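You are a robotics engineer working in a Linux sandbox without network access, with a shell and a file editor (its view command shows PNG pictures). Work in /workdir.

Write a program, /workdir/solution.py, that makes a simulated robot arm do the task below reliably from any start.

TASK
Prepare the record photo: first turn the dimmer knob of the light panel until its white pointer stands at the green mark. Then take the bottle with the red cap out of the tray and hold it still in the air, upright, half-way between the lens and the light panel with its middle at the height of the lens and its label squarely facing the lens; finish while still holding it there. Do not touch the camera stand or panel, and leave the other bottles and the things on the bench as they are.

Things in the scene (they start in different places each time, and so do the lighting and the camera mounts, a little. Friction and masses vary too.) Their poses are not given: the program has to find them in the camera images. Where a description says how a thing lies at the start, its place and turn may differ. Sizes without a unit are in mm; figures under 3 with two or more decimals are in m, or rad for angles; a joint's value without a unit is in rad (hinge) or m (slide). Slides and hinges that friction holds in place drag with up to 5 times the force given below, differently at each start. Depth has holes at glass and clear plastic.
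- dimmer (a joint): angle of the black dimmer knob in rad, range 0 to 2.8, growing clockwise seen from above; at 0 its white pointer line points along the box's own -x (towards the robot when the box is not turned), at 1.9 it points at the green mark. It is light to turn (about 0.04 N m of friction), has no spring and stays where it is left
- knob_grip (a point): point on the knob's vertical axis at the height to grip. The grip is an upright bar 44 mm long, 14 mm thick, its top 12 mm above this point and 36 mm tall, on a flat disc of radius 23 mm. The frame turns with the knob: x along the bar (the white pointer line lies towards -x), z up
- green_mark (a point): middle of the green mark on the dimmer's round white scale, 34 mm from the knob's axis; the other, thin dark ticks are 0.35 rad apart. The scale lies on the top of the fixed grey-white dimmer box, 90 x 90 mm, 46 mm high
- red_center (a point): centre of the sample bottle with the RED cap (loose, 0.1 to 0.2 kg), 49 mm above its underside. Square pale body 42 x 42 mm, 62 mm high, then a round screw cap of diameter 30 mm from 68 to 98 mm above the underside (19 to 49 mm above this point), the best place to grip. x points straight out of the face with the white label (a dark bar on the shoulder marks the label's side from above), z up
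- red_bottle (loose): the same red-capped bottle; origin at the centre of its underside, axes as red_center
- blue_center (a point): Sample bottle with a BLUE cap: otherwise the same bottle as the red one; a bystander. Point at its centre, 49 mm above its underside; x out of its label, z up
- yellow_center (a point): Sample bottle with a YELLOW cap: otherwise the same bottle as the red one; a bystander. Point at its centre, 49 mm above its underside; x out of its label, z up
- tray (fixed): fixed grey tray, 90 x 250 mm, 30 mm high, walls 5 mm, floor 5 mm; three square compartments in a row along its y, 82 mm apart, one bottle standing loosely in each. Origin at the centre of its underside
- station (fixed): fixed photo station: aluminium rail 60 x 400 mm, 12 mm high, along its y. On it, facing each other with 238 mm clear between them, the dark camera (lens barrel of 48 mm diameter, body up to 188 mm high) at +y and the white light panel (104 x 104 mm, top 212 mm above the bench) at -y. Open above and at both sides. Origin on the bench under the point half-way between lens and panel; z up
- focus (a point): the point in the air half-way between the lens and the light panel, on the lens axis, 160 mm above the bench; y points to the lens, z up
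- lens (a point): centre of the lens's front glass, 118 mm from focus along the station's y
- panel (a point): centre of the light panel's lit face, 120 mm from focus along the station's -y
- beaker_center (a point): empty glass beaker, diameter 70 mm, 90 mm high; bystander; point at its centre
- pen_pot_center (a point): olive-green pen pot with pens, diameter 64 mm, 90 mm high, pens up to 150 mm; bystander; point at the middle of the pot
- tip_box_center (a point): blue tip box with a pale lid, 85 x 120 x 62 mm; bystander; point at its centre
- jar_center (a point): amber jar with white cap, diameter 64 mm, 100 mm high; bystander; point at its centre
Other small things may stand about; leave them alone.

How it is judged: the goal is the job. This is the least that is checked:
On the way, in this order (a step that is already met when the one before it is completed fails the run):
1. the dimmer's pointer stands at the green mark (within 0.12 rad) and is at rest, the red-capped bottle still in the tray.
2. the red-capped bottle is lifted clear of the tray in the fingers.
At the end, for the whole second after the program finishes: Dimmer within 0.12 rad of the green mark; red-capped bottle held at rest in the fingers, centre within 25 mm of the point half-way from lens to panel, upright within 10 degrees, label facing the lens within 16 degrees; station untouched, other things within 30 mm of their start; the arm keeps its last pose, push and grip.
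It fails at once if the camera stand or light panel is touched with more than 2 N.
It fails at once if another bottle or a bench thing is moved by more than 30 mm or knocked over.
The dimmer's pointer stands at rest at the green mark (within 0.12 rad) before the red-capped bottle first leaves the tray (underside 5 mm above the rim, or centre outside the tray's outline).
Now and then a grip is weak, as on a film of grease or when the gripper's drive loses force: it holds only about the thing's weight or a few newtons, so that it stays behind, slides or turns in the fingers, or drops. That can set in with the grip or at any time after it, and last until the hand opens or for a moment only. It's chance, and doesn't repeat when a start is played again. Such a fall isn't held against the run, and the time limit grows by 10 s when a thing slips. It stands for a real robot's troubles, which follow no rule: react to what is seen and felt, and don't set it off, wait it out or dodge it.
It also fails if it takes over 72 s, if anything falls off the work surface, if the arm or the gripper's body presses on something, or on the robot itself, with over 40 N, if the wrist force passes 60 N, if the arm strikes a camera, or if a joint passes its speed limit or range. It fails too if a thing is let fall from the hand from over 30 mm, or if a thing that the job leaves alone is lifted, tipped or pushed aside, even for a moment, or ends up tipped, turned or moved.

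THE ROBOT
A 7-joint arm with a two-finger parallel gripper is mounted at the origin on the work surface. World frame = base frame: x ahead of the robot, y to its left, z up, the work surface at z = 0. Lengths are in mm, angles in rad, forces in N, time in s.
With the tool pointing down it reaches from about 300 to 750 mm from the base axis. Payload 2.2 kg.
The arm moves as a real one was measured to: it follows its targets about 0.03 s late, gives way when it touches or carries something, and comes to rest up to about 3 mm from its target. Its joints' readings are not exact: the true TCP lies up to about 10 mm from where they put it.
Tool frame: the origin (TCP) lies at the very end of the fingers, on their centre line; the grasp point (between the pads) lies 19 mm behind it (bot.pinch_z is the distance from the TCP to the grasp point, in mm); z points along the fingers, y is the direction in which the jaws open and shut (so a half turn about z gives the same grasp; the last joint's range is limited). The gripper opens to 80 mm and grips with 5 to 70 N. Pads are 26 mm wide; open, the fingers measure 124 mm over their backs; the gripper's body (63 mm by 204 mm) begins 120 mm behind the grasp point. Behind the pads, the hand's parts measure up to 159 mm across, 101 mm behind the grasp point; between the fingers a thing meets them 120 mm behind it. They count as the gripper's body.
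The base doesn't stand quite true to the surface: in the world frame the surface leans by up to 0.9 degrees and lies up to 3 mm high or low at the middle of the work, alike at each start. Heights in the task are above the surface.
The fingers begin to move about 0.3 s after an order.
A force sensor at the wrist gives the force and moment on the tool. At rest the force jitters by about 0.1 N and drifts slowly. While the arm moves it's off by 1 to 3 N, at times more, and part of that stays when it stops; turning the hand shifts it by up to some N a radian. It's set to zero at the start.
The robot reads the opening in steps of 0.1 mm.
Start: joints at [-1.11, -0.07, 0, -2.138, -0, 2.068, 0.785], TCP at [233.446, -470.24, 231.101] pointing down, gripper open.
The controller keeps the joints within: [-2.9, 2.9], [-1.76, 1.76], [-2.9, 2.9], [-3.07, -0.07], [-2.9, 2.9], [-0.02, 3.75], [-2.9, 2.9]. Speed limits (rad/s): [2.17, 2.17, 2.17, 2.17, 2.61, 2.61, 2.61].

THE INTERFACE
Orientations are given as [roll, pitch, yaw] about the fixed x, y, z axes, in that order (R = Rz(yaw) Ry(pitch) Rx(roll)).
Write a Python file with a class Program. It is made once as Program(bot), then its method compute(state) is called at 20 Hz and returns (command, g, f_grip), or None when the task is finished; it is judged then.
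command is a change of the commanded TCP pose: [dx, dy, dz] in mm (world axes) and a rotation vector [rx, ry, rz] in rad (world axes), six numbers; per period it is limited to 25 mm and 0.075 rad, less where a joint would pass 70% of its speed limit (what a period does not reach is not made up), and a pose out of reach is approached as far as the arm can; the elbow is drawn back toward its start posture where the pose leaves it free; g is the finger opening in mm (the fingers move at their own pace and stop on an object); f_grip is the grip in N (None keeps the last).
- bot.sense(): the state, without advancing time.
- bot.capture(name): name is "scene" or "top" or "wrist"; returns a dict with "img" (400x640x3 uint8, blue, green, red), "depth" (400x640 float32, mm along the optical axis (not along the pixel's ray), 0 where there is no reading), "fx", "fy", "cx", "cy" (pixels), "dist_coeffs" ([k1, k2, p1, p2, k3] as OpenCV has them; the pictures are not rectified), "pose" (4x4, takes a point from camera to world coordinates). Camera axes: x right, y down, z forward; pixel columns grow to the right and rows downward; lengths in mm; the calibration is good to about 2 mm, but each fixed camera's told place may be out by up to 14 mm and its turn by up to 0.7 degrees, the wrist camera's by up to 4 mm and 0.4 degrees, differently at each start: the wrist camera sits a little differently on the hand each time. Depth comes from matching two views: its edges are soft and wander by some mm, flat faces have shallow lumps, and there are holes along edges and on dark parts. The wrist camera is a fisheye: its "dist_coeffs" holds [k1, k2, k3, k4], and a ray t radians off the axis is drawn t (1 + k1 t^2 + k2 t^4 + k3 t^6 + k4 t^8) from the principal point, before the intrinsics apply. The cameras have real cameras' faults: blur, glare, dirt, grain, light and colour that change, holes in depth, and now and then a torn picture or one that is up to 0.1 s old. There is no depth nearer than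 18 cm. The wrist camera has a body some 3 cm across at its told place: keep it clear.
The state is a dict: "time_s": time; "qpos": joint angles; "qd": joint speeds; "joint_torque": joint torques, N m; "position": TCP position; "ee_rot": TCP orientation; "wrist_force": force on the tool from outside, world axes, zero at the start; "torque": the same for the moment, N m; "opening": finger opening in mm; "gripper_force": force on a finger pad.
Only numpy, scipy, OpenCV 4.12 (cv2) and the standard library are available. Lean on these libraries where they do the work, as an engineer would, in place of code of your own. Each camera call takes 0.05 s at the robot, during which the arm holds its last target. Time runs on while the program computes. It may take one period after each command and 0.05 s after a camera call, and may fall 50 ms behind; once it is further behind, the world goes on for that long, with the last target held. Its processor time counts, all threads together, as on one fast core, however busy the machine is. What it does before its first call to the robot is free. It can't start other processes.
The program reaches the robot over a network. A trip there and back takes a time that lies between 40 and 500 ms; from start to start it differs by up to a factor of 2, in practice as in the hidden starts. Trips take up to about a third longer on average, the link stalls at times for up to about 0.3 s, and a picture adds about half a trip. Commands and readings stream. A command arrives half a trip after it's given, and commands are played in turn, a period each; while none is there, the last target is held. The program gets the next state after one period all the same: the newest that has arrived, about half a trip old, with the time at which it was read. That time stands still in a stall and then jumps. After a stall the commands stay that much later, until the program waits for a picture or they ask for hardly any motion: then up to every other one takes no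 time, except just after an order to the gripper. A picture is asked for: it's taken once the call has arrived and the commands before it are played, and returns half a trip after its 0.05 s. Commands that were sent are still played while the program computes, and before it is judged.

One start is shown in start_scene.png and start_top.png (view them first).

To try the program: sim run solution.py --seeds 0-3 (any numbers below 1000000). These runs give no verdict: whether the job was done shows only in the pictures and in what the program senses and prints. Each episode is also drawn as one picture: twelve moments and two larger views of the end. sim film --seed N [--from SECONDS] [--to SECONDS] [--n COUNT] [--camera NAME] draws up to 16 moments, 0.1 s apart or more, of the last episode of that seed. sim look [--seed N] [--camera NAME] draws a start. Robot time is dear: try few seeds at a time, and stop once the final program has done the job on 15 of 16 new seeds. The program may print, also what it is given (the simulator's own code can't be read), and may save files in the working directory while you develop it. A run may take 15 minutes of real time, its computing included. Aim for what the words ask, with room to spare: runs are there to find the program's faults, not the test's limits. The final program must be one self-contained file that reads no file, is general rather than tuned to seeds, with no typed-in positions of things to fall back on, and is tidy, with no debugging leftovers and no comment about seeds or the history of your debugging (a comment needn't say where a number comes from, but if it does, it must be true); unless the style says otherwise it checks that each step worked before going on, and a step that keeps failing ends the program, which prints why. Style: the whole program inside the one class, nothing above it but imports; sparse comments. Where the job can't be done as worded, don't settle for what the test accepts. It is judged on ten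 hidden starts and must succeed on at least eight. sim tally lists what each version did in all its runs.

View /workdir/start_scene.png

View /workdir/start_top.png

```bash
cd /workdir; ls -la; sim --help; sim run --help; sim look --help; sim film --help; nproc; python3 -c "import cv2,scipy,numpy;print(cv2.__version__,scipy.__version__,numpy.__version__)"
```

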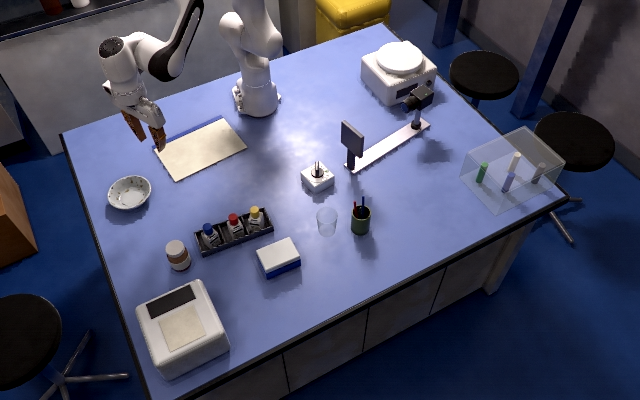

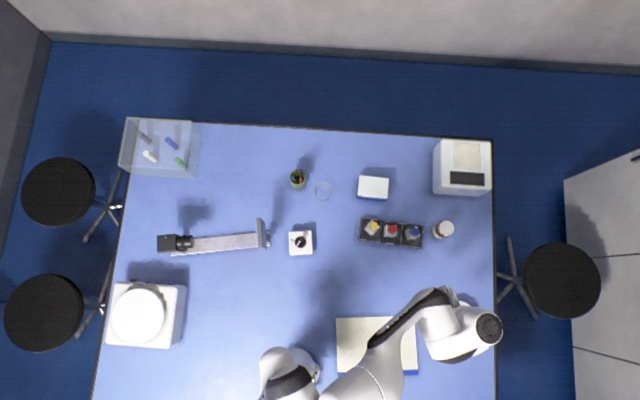

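```text
total 644
drwxr-xr-x  3 agent agent   4096 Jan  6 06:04 .
drwxr-xr-x 23 root  root    4096 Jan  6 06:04 ..
drwxr-xr-x  2 agent agent   4096 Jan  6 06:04 pics
-rw-r--r--  1 agent agent 345008 Jan  1  1970 start_scene.png
-rw-r--r--  1 agent agent 298585 Jan  1  1970 start_top.png
usage: sim [-h] {run,look,film,tally} ...

positional arguments:
  {run,look,film,tally}

options:
  -h, --help            show this help message and exit
usage: sim run [-h] [--seeds SEEDS] [--film] program

positional arguments:
  program

options:
  -h, --help     show this help message and exit
  --seeds SEEDS
  --film
usage: sim look [-h] [--seed SEED] [--camera CAMERA]

options:
  -h, --help       show this help message and exit
  --seed SEED
  --camera CAMERA
usage: sim film [-h] [--seed SEED] [--from START] [--to STOP] [--n N]
                [--camera CAMERA]

options:
  -h, --help       show this help message and exit
  --seed SEED
  --from START
  --to STOP
  --n N
  --camera CAMERA
4
4.12.0 1.16.1 2.3.5
```

```bash
cd /workdir; for s in 1 2 3 4 5 6; do sim look --seed $s --camera top; done; sim look --seed 1 --camera wrist; sim look --seed 1; ls pics; sim tally
```

```text
picture: /workdir/pics/look_1.png
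picture: /workdir/pics/look_2.png
picture: /workdir/pics/look_3.png
picture: /workdir/pics/look_4.png
picture: /workdir/pics/look_5.png
picture: /workdir/pics/look_6.png
picture: /workdir/pics/look_7.png
picture: /workdir/pics/look_8.png
look_1.png
look_2.png
look_3.png
look_4.png
look_5.png
look_6.png
look_7.png
look_8.png
no runs yet
```

```bash
cd /workdir; python3 -c "
import cv2,numpy as np
im=[cv2.imread(f'pics/look_{i}.png') for i in range(1,9)]
print([i.shape for i in im])
cv2.imwrite('m.png',np.vstack([np.hstack(im[i:i+2]) for i in range(0,8,2)]))"
```

View /workdir/m.png

```text
[(400, 640, 3), (400, 640, 3), (400, 640, 3), (400, 640, 3), (400, 640, 3), (400, 640, 3), (400, 640, 3), (400, 640, 3)]
```

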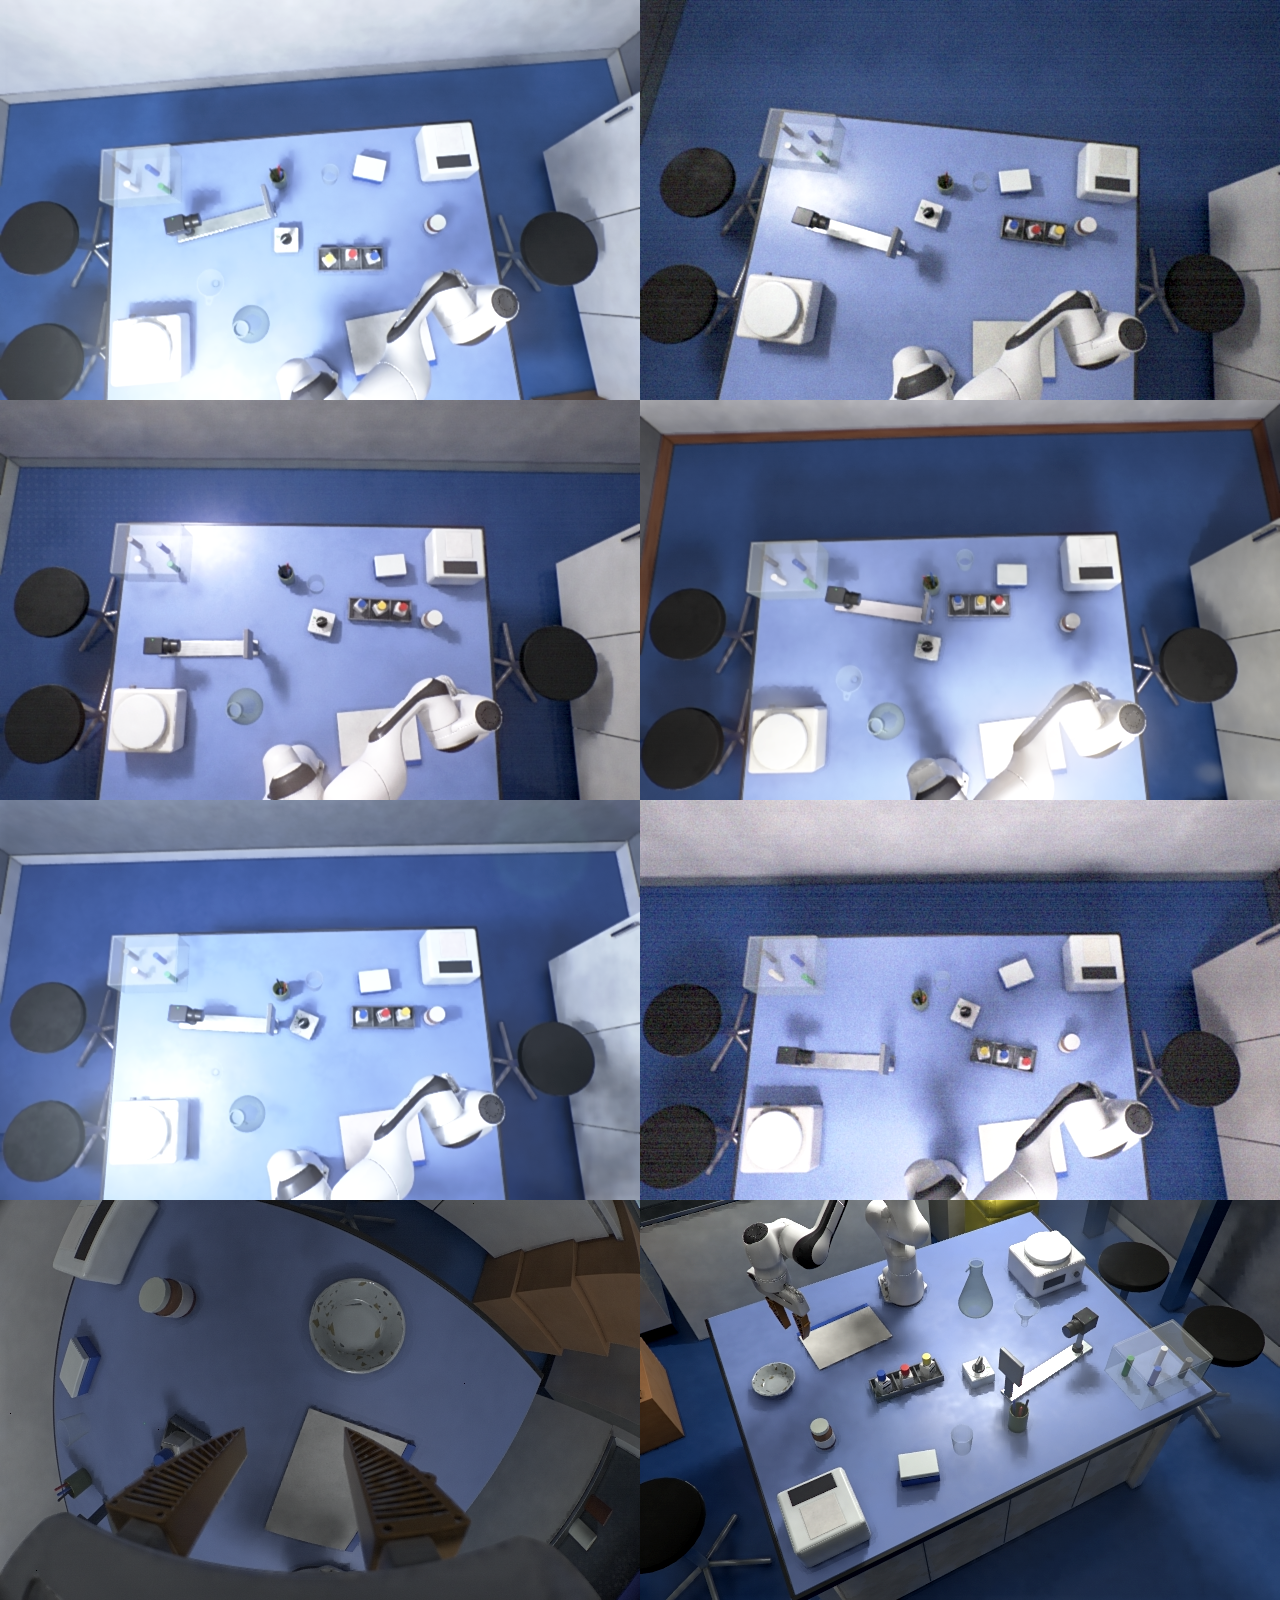

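```bash
cd /workdir; mkdir -p data; cat > probe.py <<'E'
import numpy as np, pickle, time, os
class Program:
    def __init__(s,bot):
        s.bot=bot; s.g=s.run()
    def compute(s,st):
        s.st=st
        return next(s.g,None)
    def run(s):
        d={n:[s.bot.capture(n) for _ in range(2)] for n in ('top','scene','wrist')}
        d['st']=s.bot.sense()
        print(d['st'], s.bot.pinch_z, [a for a in dir(s.bot) if a[0]!='_'])
        for n in ('top','scene','wrist'):
            print(n,{k:v for k,v in d[n][0].items() if k not in('img','depth')})
        n=len([f for f in os.listdir('data') if f.startswith('p')])
        pickle.dump(d,open('data/p%d.pkl'%(time.time_ns()),'wb'))
        yield np.zeros(6),80,None
E
sim run probe.py --seeds 1-6; ls data
```

```text
seed 1: ran (2.26 s)
  peaks (forces smoothed over 0.04 s; joint_speed as a share of its limit): {'wrist_N': 0.05, 'joint_speed': 0.0}
  printed:
    {'time_s': 0.8333, 'qpos': array([-1.10999328e+00, -7.08260550e-02,  4.47390161e-05, -2.13987592e+00,
           -6.54350311e-06,  2.06774968e+00,  7.84989080e-01]), 'qd': array([-2.49391770e-04, -3.30223159e-04,  7.41579078e-04, -9.30359197e-05,
            4.47070873e-04,  4.73998282e-04, -5.12079916e-04]), 'joint_torque': array([-2.62122378e-01, -2.83851370e+01, -3.69774490e-01,  2.32912467e+01,
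            5.60915301e-01,  2.56731116e+00,  1.63161557e-02]), 'position': array([ 233.14227259, -469.57100543,  230.59081044]), 'ee_rot': array([ 3.14158375e+00,  1.30018337e-03, -1.10993462e+00]), 'wrist_force': array([-0.03594258,  0.06532787,  0.09512203]), 'torque': array([ 0.01243135,  0.00183646, -0.00433821]), 'gripper_force': 0.0, 'opening': 80.478} 18.9 ['Unreachable', 'capture', 'pinch_z', 'sense']
    top {'fx': 390.05, 'fy': 389.66, 'cx': 321.43, 'cy': 200.47, 'dist_coeffs': array([-5.334e-02,  6.130e-02,  9.000e-05,  2.300e-04, -2.032e-02]), 'pose': array([[-8.50497480e-02, -9.68444458e-01,  2.34268804e-01,
             2.83630939e+02],
           [-9.96363667e-01,  8.38672541e-02, -1.50242001e-02,
            -4.94083950e+01],
           [-5.09737800e-03, -2.34694729e-01, -9.72055760e-01,
             1.51207082e+03],
           [ 0.00000000e+00,  0.00000000e+00,  0.00000000e+00,
             1.00000000e+00]])}
    scene {'fx': 513.8888888888889, 'fy': 513.8888888888889, 'cx': 319.5, 'cy': 199.5, 'dist_coeffs': array([0., 0., 0., 0., 0.]), 'pose': array([[ 4.56555793e-01,  7.24338321e-01, -5.16614755e-01,
             1.50135862e+03],
           [ 8.89686255e-01, -3.74240395e-01,  2.61538706e-01,
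            -5.13111153e+02],
           [-3.89560291e-03, -5.79032058e-01, -8.15295468e-01,
             1.44365785e+03],
           [ 0.00000000e+00,  0.00000000e+00,  0.00000000e+00,
             1.00000000e+00]])}
    wrist {'fx': 248.172, 'fy': 248.19600000000003, 'cx': 319.1, 'cy': 208.336, 'dist_coeffs': array([-2.252e-02,  2.300e-03, -1.790e-03, -1.000e-05]), 'pose': array([[-8.95833218e-01, -4.30857032e-01, -1.08835028e-01,
             2.49326833e+02],
           [-4.44388698e-01,  8.67866421e-01,  2.22095837e-01,
            -5.43399601e+02],
           [-1.23728706e-03,  2.47325884e-01, -9.68931564e-01,
             4.17305650e+02],
           [ 0.00000000e+00,  0.00000000e+00,  0.00000000e+00,
             1.00000000e+00]])}
seed 2: ran (2.51 s)
  peaks (forces smoothed over 0.04 s; joint_speed as a share of its limit): {'wrist_N': 0.05, 'joint_speed': 0.0}
  printed:
    {'time_s': 1.0833, 'qpos': array([-1.11000012e+00, -7.08233611e-02,  2.50180546e-05, -2.13985754e+00,
           -1.27274686e-05,  2.06774189e+00,  7.85009439e-01]), 'qd': array([-0.0003377 , -0.00023082,  0.00064685,  0.00031461,  0.00125977,
            0.00029043,  0.00058449]), 'joint_torque': array([ -0.29630435, -28.46162384,  -0.4546889 ,  23.29816256,
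             0.54345443,   2.51021795,  -0.18704914]), 'position': array([ 233.13092005, -469.58230554,  230.59725053]), 'ee_rot': array([ 3.14157969e+00,  1.29228918e-03, -1.10997854e+00]), 'wrist_force': array([ 0.14668208, -0.03057814,  0.07281523]), 'torque': array([-0.01351793,  0.00492821,  0.00514178]), 'gripper_force': 0.0, 'opening': 80.478} 18.9 ['Unreachable', 'capture', 'pinch_z', 'sense']
    top {'fx': 390.05, 'fy': 389.66, 'cx': 321.43, 'cy': 200.47, 'dist_coeffs': array([-5.334e-02,  6.130e-02,  9.000e-05,  2.300e-04, -2.032e-02]), 'pose': array([[ 1.06626551e-01, -9.66437027e-01,  2.33731150e-01,
             2.88338592e+02],
           [-9.94298174e-01, -1.03966228e-01,  2.37100296e-02,
            -8.18683425e+01],
           [ 1.38589557e-03, -2.34926574e-01, -9.72012132e-01,
             1.52239066e+03],
           [ 0.00000000e+00,  0.00000000e+00,  0.00000000e+00,
             1.00000000e+00]])}
    scene {'fx': 513.8888888888889, 'fy': 513.8888888888889, 'cx': 319.5, 'cy': 199.5, 'dist_coeffs': array([0., 0., 0., 0., 0.]), 'pose': array([[ 4.44219904e-01,  7.24854649e-01, -5.26549537e-01,
             1.48378084e+03],
           [ 8.95691017e-01, -3.46088731e-01,  2.79213524e-01,
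            -5.03527232e+02],
           [ 2.01563602e-02, -5.95657895e-01, -8.02985301e-01,
             1.43723898e+03],
           [ 0.00000000e+00,  0.00000000e+00,  0.00000000e+00,
             1.00000000e+00]])}
    wrist {'fx': 248.172, 'fy': 248.19600000000003, 'cx': 319.1, 'cy': 208.336, 'dist_coeffs': array([-2.252e-02,  2.300e-03, -1.790e-03, -1.000e-05]), 'pose': array([[-8.95833189e-01, -4.30857062e-01, -1.08835147e-01,
             2.49324288e+02],
           [-4.44388755e-01,  8.67866330e-01,  2.22096075e-01,
            -5.43405918e+02],
           [-1.23730222e-03,  2.47326151e-01, -9.68931496e-01,
             4.17303193e+02],
           [ 0.00000000e+00,  0.00000000e+00,  0.00000000e+00,
             1.00000000e+00]])}
seed 3: ran (2.37 s)
  peaks (forces smoothed over 0.04 s; joint_speed as a share of its limit): {'wrist_N': 0.05, 'joint_speed': 0.0}
  printed:
    {'time_s': 0.9417, 'qpos': array([-1.10999220e+00, -7.07968287e-02,  4.96418275e-05, -2.13985414e+00,
            2.38407932e-05,  2.06774959e+00,  7.84992105e-01]), 'qd': array([-0.00040302, -0.00115904,  0.00132408, -0.00071789,  0.00114551,
           -0.00039971, -0.00010399]), 'joint_torque': array([ -0.3229672 , -28.38895093,  -0.3931302 ,  23.19286691,
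             0.54930444,   2.61589674,  -0.03152341]), 'position': array([ 233.15413029, -469.5720386 ,  230.58559091]), 'ee_rot': array([-3.14157521e+00,  1.30772769e-03, -1.10994616e+00]), 'wrist_force': array([-0.00921304, -0.06411957, -0.03055122]), 'torque': array([ 0.00614252,  0.00617177, -0.00648471]), 'gripper_force': 0.0, 'opening': 80.478} 18.9 ['Unreachable', 'capture', 'pinch_z', 'sense']
    top {'fx': 390.05, 'fy': 389.66, 'cx': 321.43, 'cy': 200.47, 'dist_coeffs': array([-5.334e-02,  6.130e-02,  9.000e-05,  2.300e-04, -2.032e-02]), 'pose': array([[ 1.40617537e-02, -9.80429552e-01,  1.96367411e-01,
             3.16441731e+02],
           [-9.99895601e-01, -1.44408350e-02, -4.98737520e-04,
            -8.61091257e+01],
           [ 3.32468640e-03, -1.96339898e-01, -9.80530260e-01,
             1.55299807e+03],
           [ 0.00000000e+00,  0.00000000e+00,  0.00000000e+00,
             1.00000000e+00]])}
    scene {'fx': 513.8888888888889, 'fy': 513.8888888888889, 'cx': 319.5, 'cy': 199.5, 'dist_coeffs': array([0., 0., 0., 0., 0.]), 'pose': array([[ 4.32409075e-01,  7.26525350e-01, -5.34025568e-01,
             1.50355899e+03],
           [ 9.01675849e-01, -3.49560586e-01,  2.54534989e-01,
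            -5.01143772e+02],
           [-1.74816842e-03, -5.91581197e-01, -8.06243531e-01,
             1.43764806e+03],
           [ 0.00000000e+00,  0.00000000e+00,  0.00000000e+00,
             1.00000000e+00]])}
    wrist {'fx': 248.172, 'fy': 248.19600000000003, 'cx': 319.1, 'cy': 208.336, 'dist_coeffs': array([-2.252e-02,  2.300e-03, -1.790e-03, -1.000e-05]), 'pose': array([[-8.95833267e-01, -4.30856938e-01, -1.08835003e-01,
             2.49329667e+02],
           [-4.44388599e-01,  8.67866408e-01,  2.22096085e-01,
            -5.43398579e+02],
           [-1.23739642e-03,  2.47326096e-01, -9.68931510e-01,
             4.17306161e+02],
           [ 0.00000000e+00,  0.00000000e+00,  0.00000000e+00,
             1.00000000e+00]])}
seed 4: ran (2.38 s)
  peaks (forces smoothed over 0.04 s; joint_speed as a share of its limit): {'wrist_N': 0.05, 'joint_speed': 0.0}
  printed:
    {'time_s': 0.9417, 'qpos': array([-1.10999635e+00, -7.08208939e-02,  2.97455262e-05, -2.13985985e+00,
            1.06517879e-06,  2.06773994e+00,  7.84996907e-01]), 'qd': array([ 1.28485258e-03, -1.70093940e-04, -6.62104051e-05,  3.18780862e-04,
            5.75867717e-04,  3.17320717e-04, -3.55530316e-04]), 'joint_torque': array([-3.40472566e-01, -2.83396050e+01, -3.67910742e-01,  2.32022040e+01,
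            4.73113466e-01,  2.49671679e+00, -2.39141641e-02]), 'position': array([ 233.13693252, -469.57726915,  230.59471431]), 'ee_rot': array([ 3.14159149e+00,  1.29900788e-03, -1.10996409e+00]), 'wrist_force': array([ 0.1164109 ,  0.11876578, -0.00078763]), 'torque': array([ 0.00538633,  0.00274396, -0.00472421]), 'gripper_force': 0.0, 'opening': 80.478} 18.9 ['Unreachable', 'capture', 'pinch_z', 'sense']
    top {'fx': 390.05, 'fy': 389.66, 'cx': 321.43, 'cy': 200.47, 'dist_coeffs': array([-5.334e-02,  6.130e-02,  9.000e-05,  2.300e-04, -2.032e-02]), 'pose': array([[-3.52999761e-02, -9.73002913e-01,  2.28077276e-01,
             3.00476615e+02],
           [-9.99364759e-01,  3.54865059e-02, -3.28431854e-03,
            -7.84420608e+01],
           [-4.89801410e-03, -2.28048328e-01, -9.73637494e-01,
             1.53193854e+03],
           [ 0.00000000e+00,  0.00000000e+00,  0.00000000e+00,
             1.00000000e+00]])}
    scene {'fx': 513.8888888888889, 'fy': 513.8888888888889, 'cx': 319.5, 'cy': 199.5, 'dist_coeffs': array([0., 0., 0., 0., 0.]), 'pose': array([[ 4.04460005e-01,  7.20547610e-01, -5.63225751e-01,
             1.52766175e+03],
           [ 9.14475641e-01, -3.10484688e-01,  2.59487110e-01,
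            -5.14372504e+02],
           [ 1.20998452e-02, -6.20008388e-01, -7.84501876e-01,
             1.44079800e+03],
           [ 0.00000000e+00,  0.00000000e+00,  0.00000000e+00,
             1.00000000e+00]])}
    wrist {'fx': 248.172, 'fy': 248.19600000000003, 'cx': 319.1, 'cy': 208.336, 'dist_coeffs': array([-2.252e-02,  2.300e-03, -1.790e-03, -1.000e-05]), 'pose': array([[-8.95833252e-01, -4.30856962e-01, -1.08835023e-01,
             2.49325488e+02],
           [-4.44388628e-01,  8.67866388e-01,  2.22096102e-01,
            -5.43399048e+02],
           [-1.23739344e-03,  2.47326120e-01, -9.68931504e-01,
             4.17305588e+02],
           [ 0.00000000e+00,  0.00000000e+00,  0.00000000e+00,
             1.00000000e+00]])}
seed 5: ran (2.48 s)
  peaks (forces smoothed over 0.04 s; joint_speed as a share of its limit): {'wrist_N': 0.05, 'joint_speed': 0.0}
  printed:
    {'time_s': 1.0583, 'qpos': array([-1.10997819e+00, -7.07942734e-02,  1.95102325e-05, -2.13983849e+00,
           -1.79529515e-05,  2.06774596e+00,  7.84983260e-01]), 'qd': array([ 6.65166189e-04,  9.62258802e-04,  5.47762606e-05, -1.15303959e-04,
           -2.02732704e-03,  1.52335773e-03, -8.82624260e-04]), 'joint_torque': array([-2.76063698e-01, -2.83018416e+01, -3.45487740e-01,  2.32954821e+01,
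            5.79317097e-01,  2.57179005e+00, -1.00732940e-02]), 'position': array([ 233.14041243, -469.58469085,  230.59119984]), 'ee_rot': array([ 3.14157552e+00,  1.29826097e-03, -1.10993343e+00]), 'wrist_force': array([-0.03768339,  0.01030407, -0.03626874]), 'torque': array([9.01352905e-05, 5.16449633e-03, 4.50296081e-03]), 'gripper_force': 0.0, 'opening': 80.478} 18.9 ['Unreachable', 'capture', 'pinch_z', 'sense']
    top {'fx': 390.05, 'fy': 389.66, 'cx': 321.43, 'cy': 200.47, 'dist_coeffs': array([-5.334e-02,  6.130e-02,  9.000e-05,  2.300e-04, -2.032e-02]), 'pose': array([[-3.47070649e-02, -9.74167566e-01,  2.23143391e-01,
             2.91299851e+02],
           [-9.99396572e-01,  3.35220012e-02, -9.09762734e-03,
            -7.21818548e+01],
           [ 1.38240048e-03, -2.23324492e-01, -9.74743177e-01,
             1.54222056e+03],
           [ 0.00000000e+00,  0.00000000e+00,  0.00000000e+00,
             1.00000000e+00]])}
    scene {'fx': 513.8888888888889, 'fy': 513.8888888888889, 'cx': 319.5, 'cy': 199.5, 'dist_coeffs': array([0., 0., 0., 0., 0.]), 'pose': array([[ 4.28556105e-01,  7.20895498e-01, -5.44655254e-01,
             1.52974514e+03],
           [ 9.03510477e-01, -3.43877212e-01,  2.55768022e-01,
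            -5.11520190e+02],
           [-2.91251487e-03, -6.01712676e-01, -7.98707314e-01,
             1.44404840e+03],
           [ 0.00000000e+00,  0.00000000e+00,  0.00000000e+00,
             1.00000000e+00]])}
    wrist {'fx': 248.172, 'fy': 248.19600000000003, 'cx': 319.1, 'cy': 208.336, 'dist_coeffs': array([-2.252e-02,  2.300e-03, -1.790e-03, -1.000e-05]), 'pose': array([[-8.95833189e-01, -4.30857062e-01, -1.08835147e-01,
             2.49327955e+02],
           [-4.44388755e-01,  8.67866330e-01,  2.22096075e-01,
            -5.43404304e+02],
           [-1.23730222e-03,  2.47326151e-01, -9.68931496e-01,
             4.17304098e+02],
           [ 0.00000000e+00,  0.00000000e+00,  0.00000000e+00,
             1.00000000e+00]])}
seed 6: ran (2.17 s)
  peaks (forces smoothed over 0.04 s; joint_speed as a share of its limit): {'wrist_N': 0.05, 'joint_speed': 0.0}
  printed:
    {'time_s': 0.7667, 'qpos': array([-1.10997864e+00, -7.08491275e-02,  3.52444072e-05, -2.13985483e+00,
            3.20566936e-05,  2.06772214e+00,  7.85025023e-01]), 'qd': array([-1.33661919e-04, -5.90412996e-04,  4.06546708e-05,  3.22756076e-04,
            9.94132777e-04,  1.07939303e-04, -5.10809104e-04]), 'joint_torque': array([ -0.24111061, -28.42092001,  -0.35751544,  23.20637885,
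             0.58707713,   2.63769859,  -0.06473641]), 'position': array([ 233.1539994 , -469.56818308,  230.6102839 ]), 'ee_rot': array([-3.14156702e+00,  1.28356574e-03, -1.10998379e+00]), 'wrist_force': array([0.00097993, 0.06120178, 0.02316234]), 'torque': array([0.00698744, 0.00797483, 0.00193258]), 'gripper_force': 0.0, 'opening': 80.478} 18.9 ['Unreachable', 'capture', 'pinch_z', 'sense']
    top {'fx': 390.05, 'fy': 389.66, 'cx': 321.43, 'cy': 200.47, 'dist_coeffs': array([-5.334e-02,  6.130e-02,  9.000e-05,  2.300e-04, -2.032e-02]), 'pose': array([[-6.70705705e-03, -9.68681217e-01,  2.48217073e-01,
             2.79863566e+02],
           [-9.99892453e-01,  3.25915299e-03, -1.42989980e-02,
            -6.60636284e+01],
           [ 1.30421934e-02, -2.48286282e-01, -9.68598897e-01,
             1.51482994e+03],
           [ 0.00000000e+00,  0.00000000e+00,  0.00000000e+00,
             1.00000000e+00]])}
    scene {'fx': 513.8888888888889, 'fy': 513.8888888888889, 'cx': 319.5, 'cy': 199.5, 'dist_coeffs': array([0., 0., 0., 0., 0.]), 'pose': array([[ 4.07454668e-01,  7.37537890e-01, -5.38533707e-01,
             1.51755020e+03],
           [ 9.13088494e-01, -3.18806671e-01,  2.54227672e-01,
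            -5.01471595e+02],
           [ 1.58144025e-02, -5.95315183e-01, -8.03336628e-01,
             1.45487577e+03],
           [ 0.00000000e+00,  0.00000000e+00,  0.00000000e+00,
             1.00000000e+00]])}
    wrist {'fx': 248.172, 'fy': 248.19600000000003, 'cx': 319.1, 'cy': 208.336, 'dist_coeffs': array([-2.252e-02,  2.300e-03, -1.790e-03, -1.000e-05]), 'pose': array([[-8.95833144e-01, -4.30857215e-01, -1.08834914e-01,
             2.49327575e+02],
           [-4.44388847e-01,  8.67866345e-01,  2.22095837e-01,
            -5.43398675e+02],
           [-1.23743459e-03,  2.47325834e-01, -9.68931577e-01,
             4.17305991e+02],
           [ 0.00000000e+00,  0.00000000e+00,  0.00000000e+00,
             1.00000000e+00]])}
seed 1 drawn, picture: /workdir/pics/film_6_1.png
seed 2 drawn, picture: /workdir/pics/film_6_2.png
seed 3 drawn, picture: /workdir/pics/film_6_3.png
seed 4 drawn, picture: /workdir/pics/film_6_4.png
seed 5 drawn, picture: /workdir/pics/film_6_5.png
seed 6 drawn, picture: /workdir/pics/film_6_6.png
6 run
p1799215562973772105.pkl
p1799215563031937126.pkl
p1799215563157072752.pkl
p1799215563160082022.pkl
p1799215569516462420.pkl
p1799215569654277104.pkl
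```

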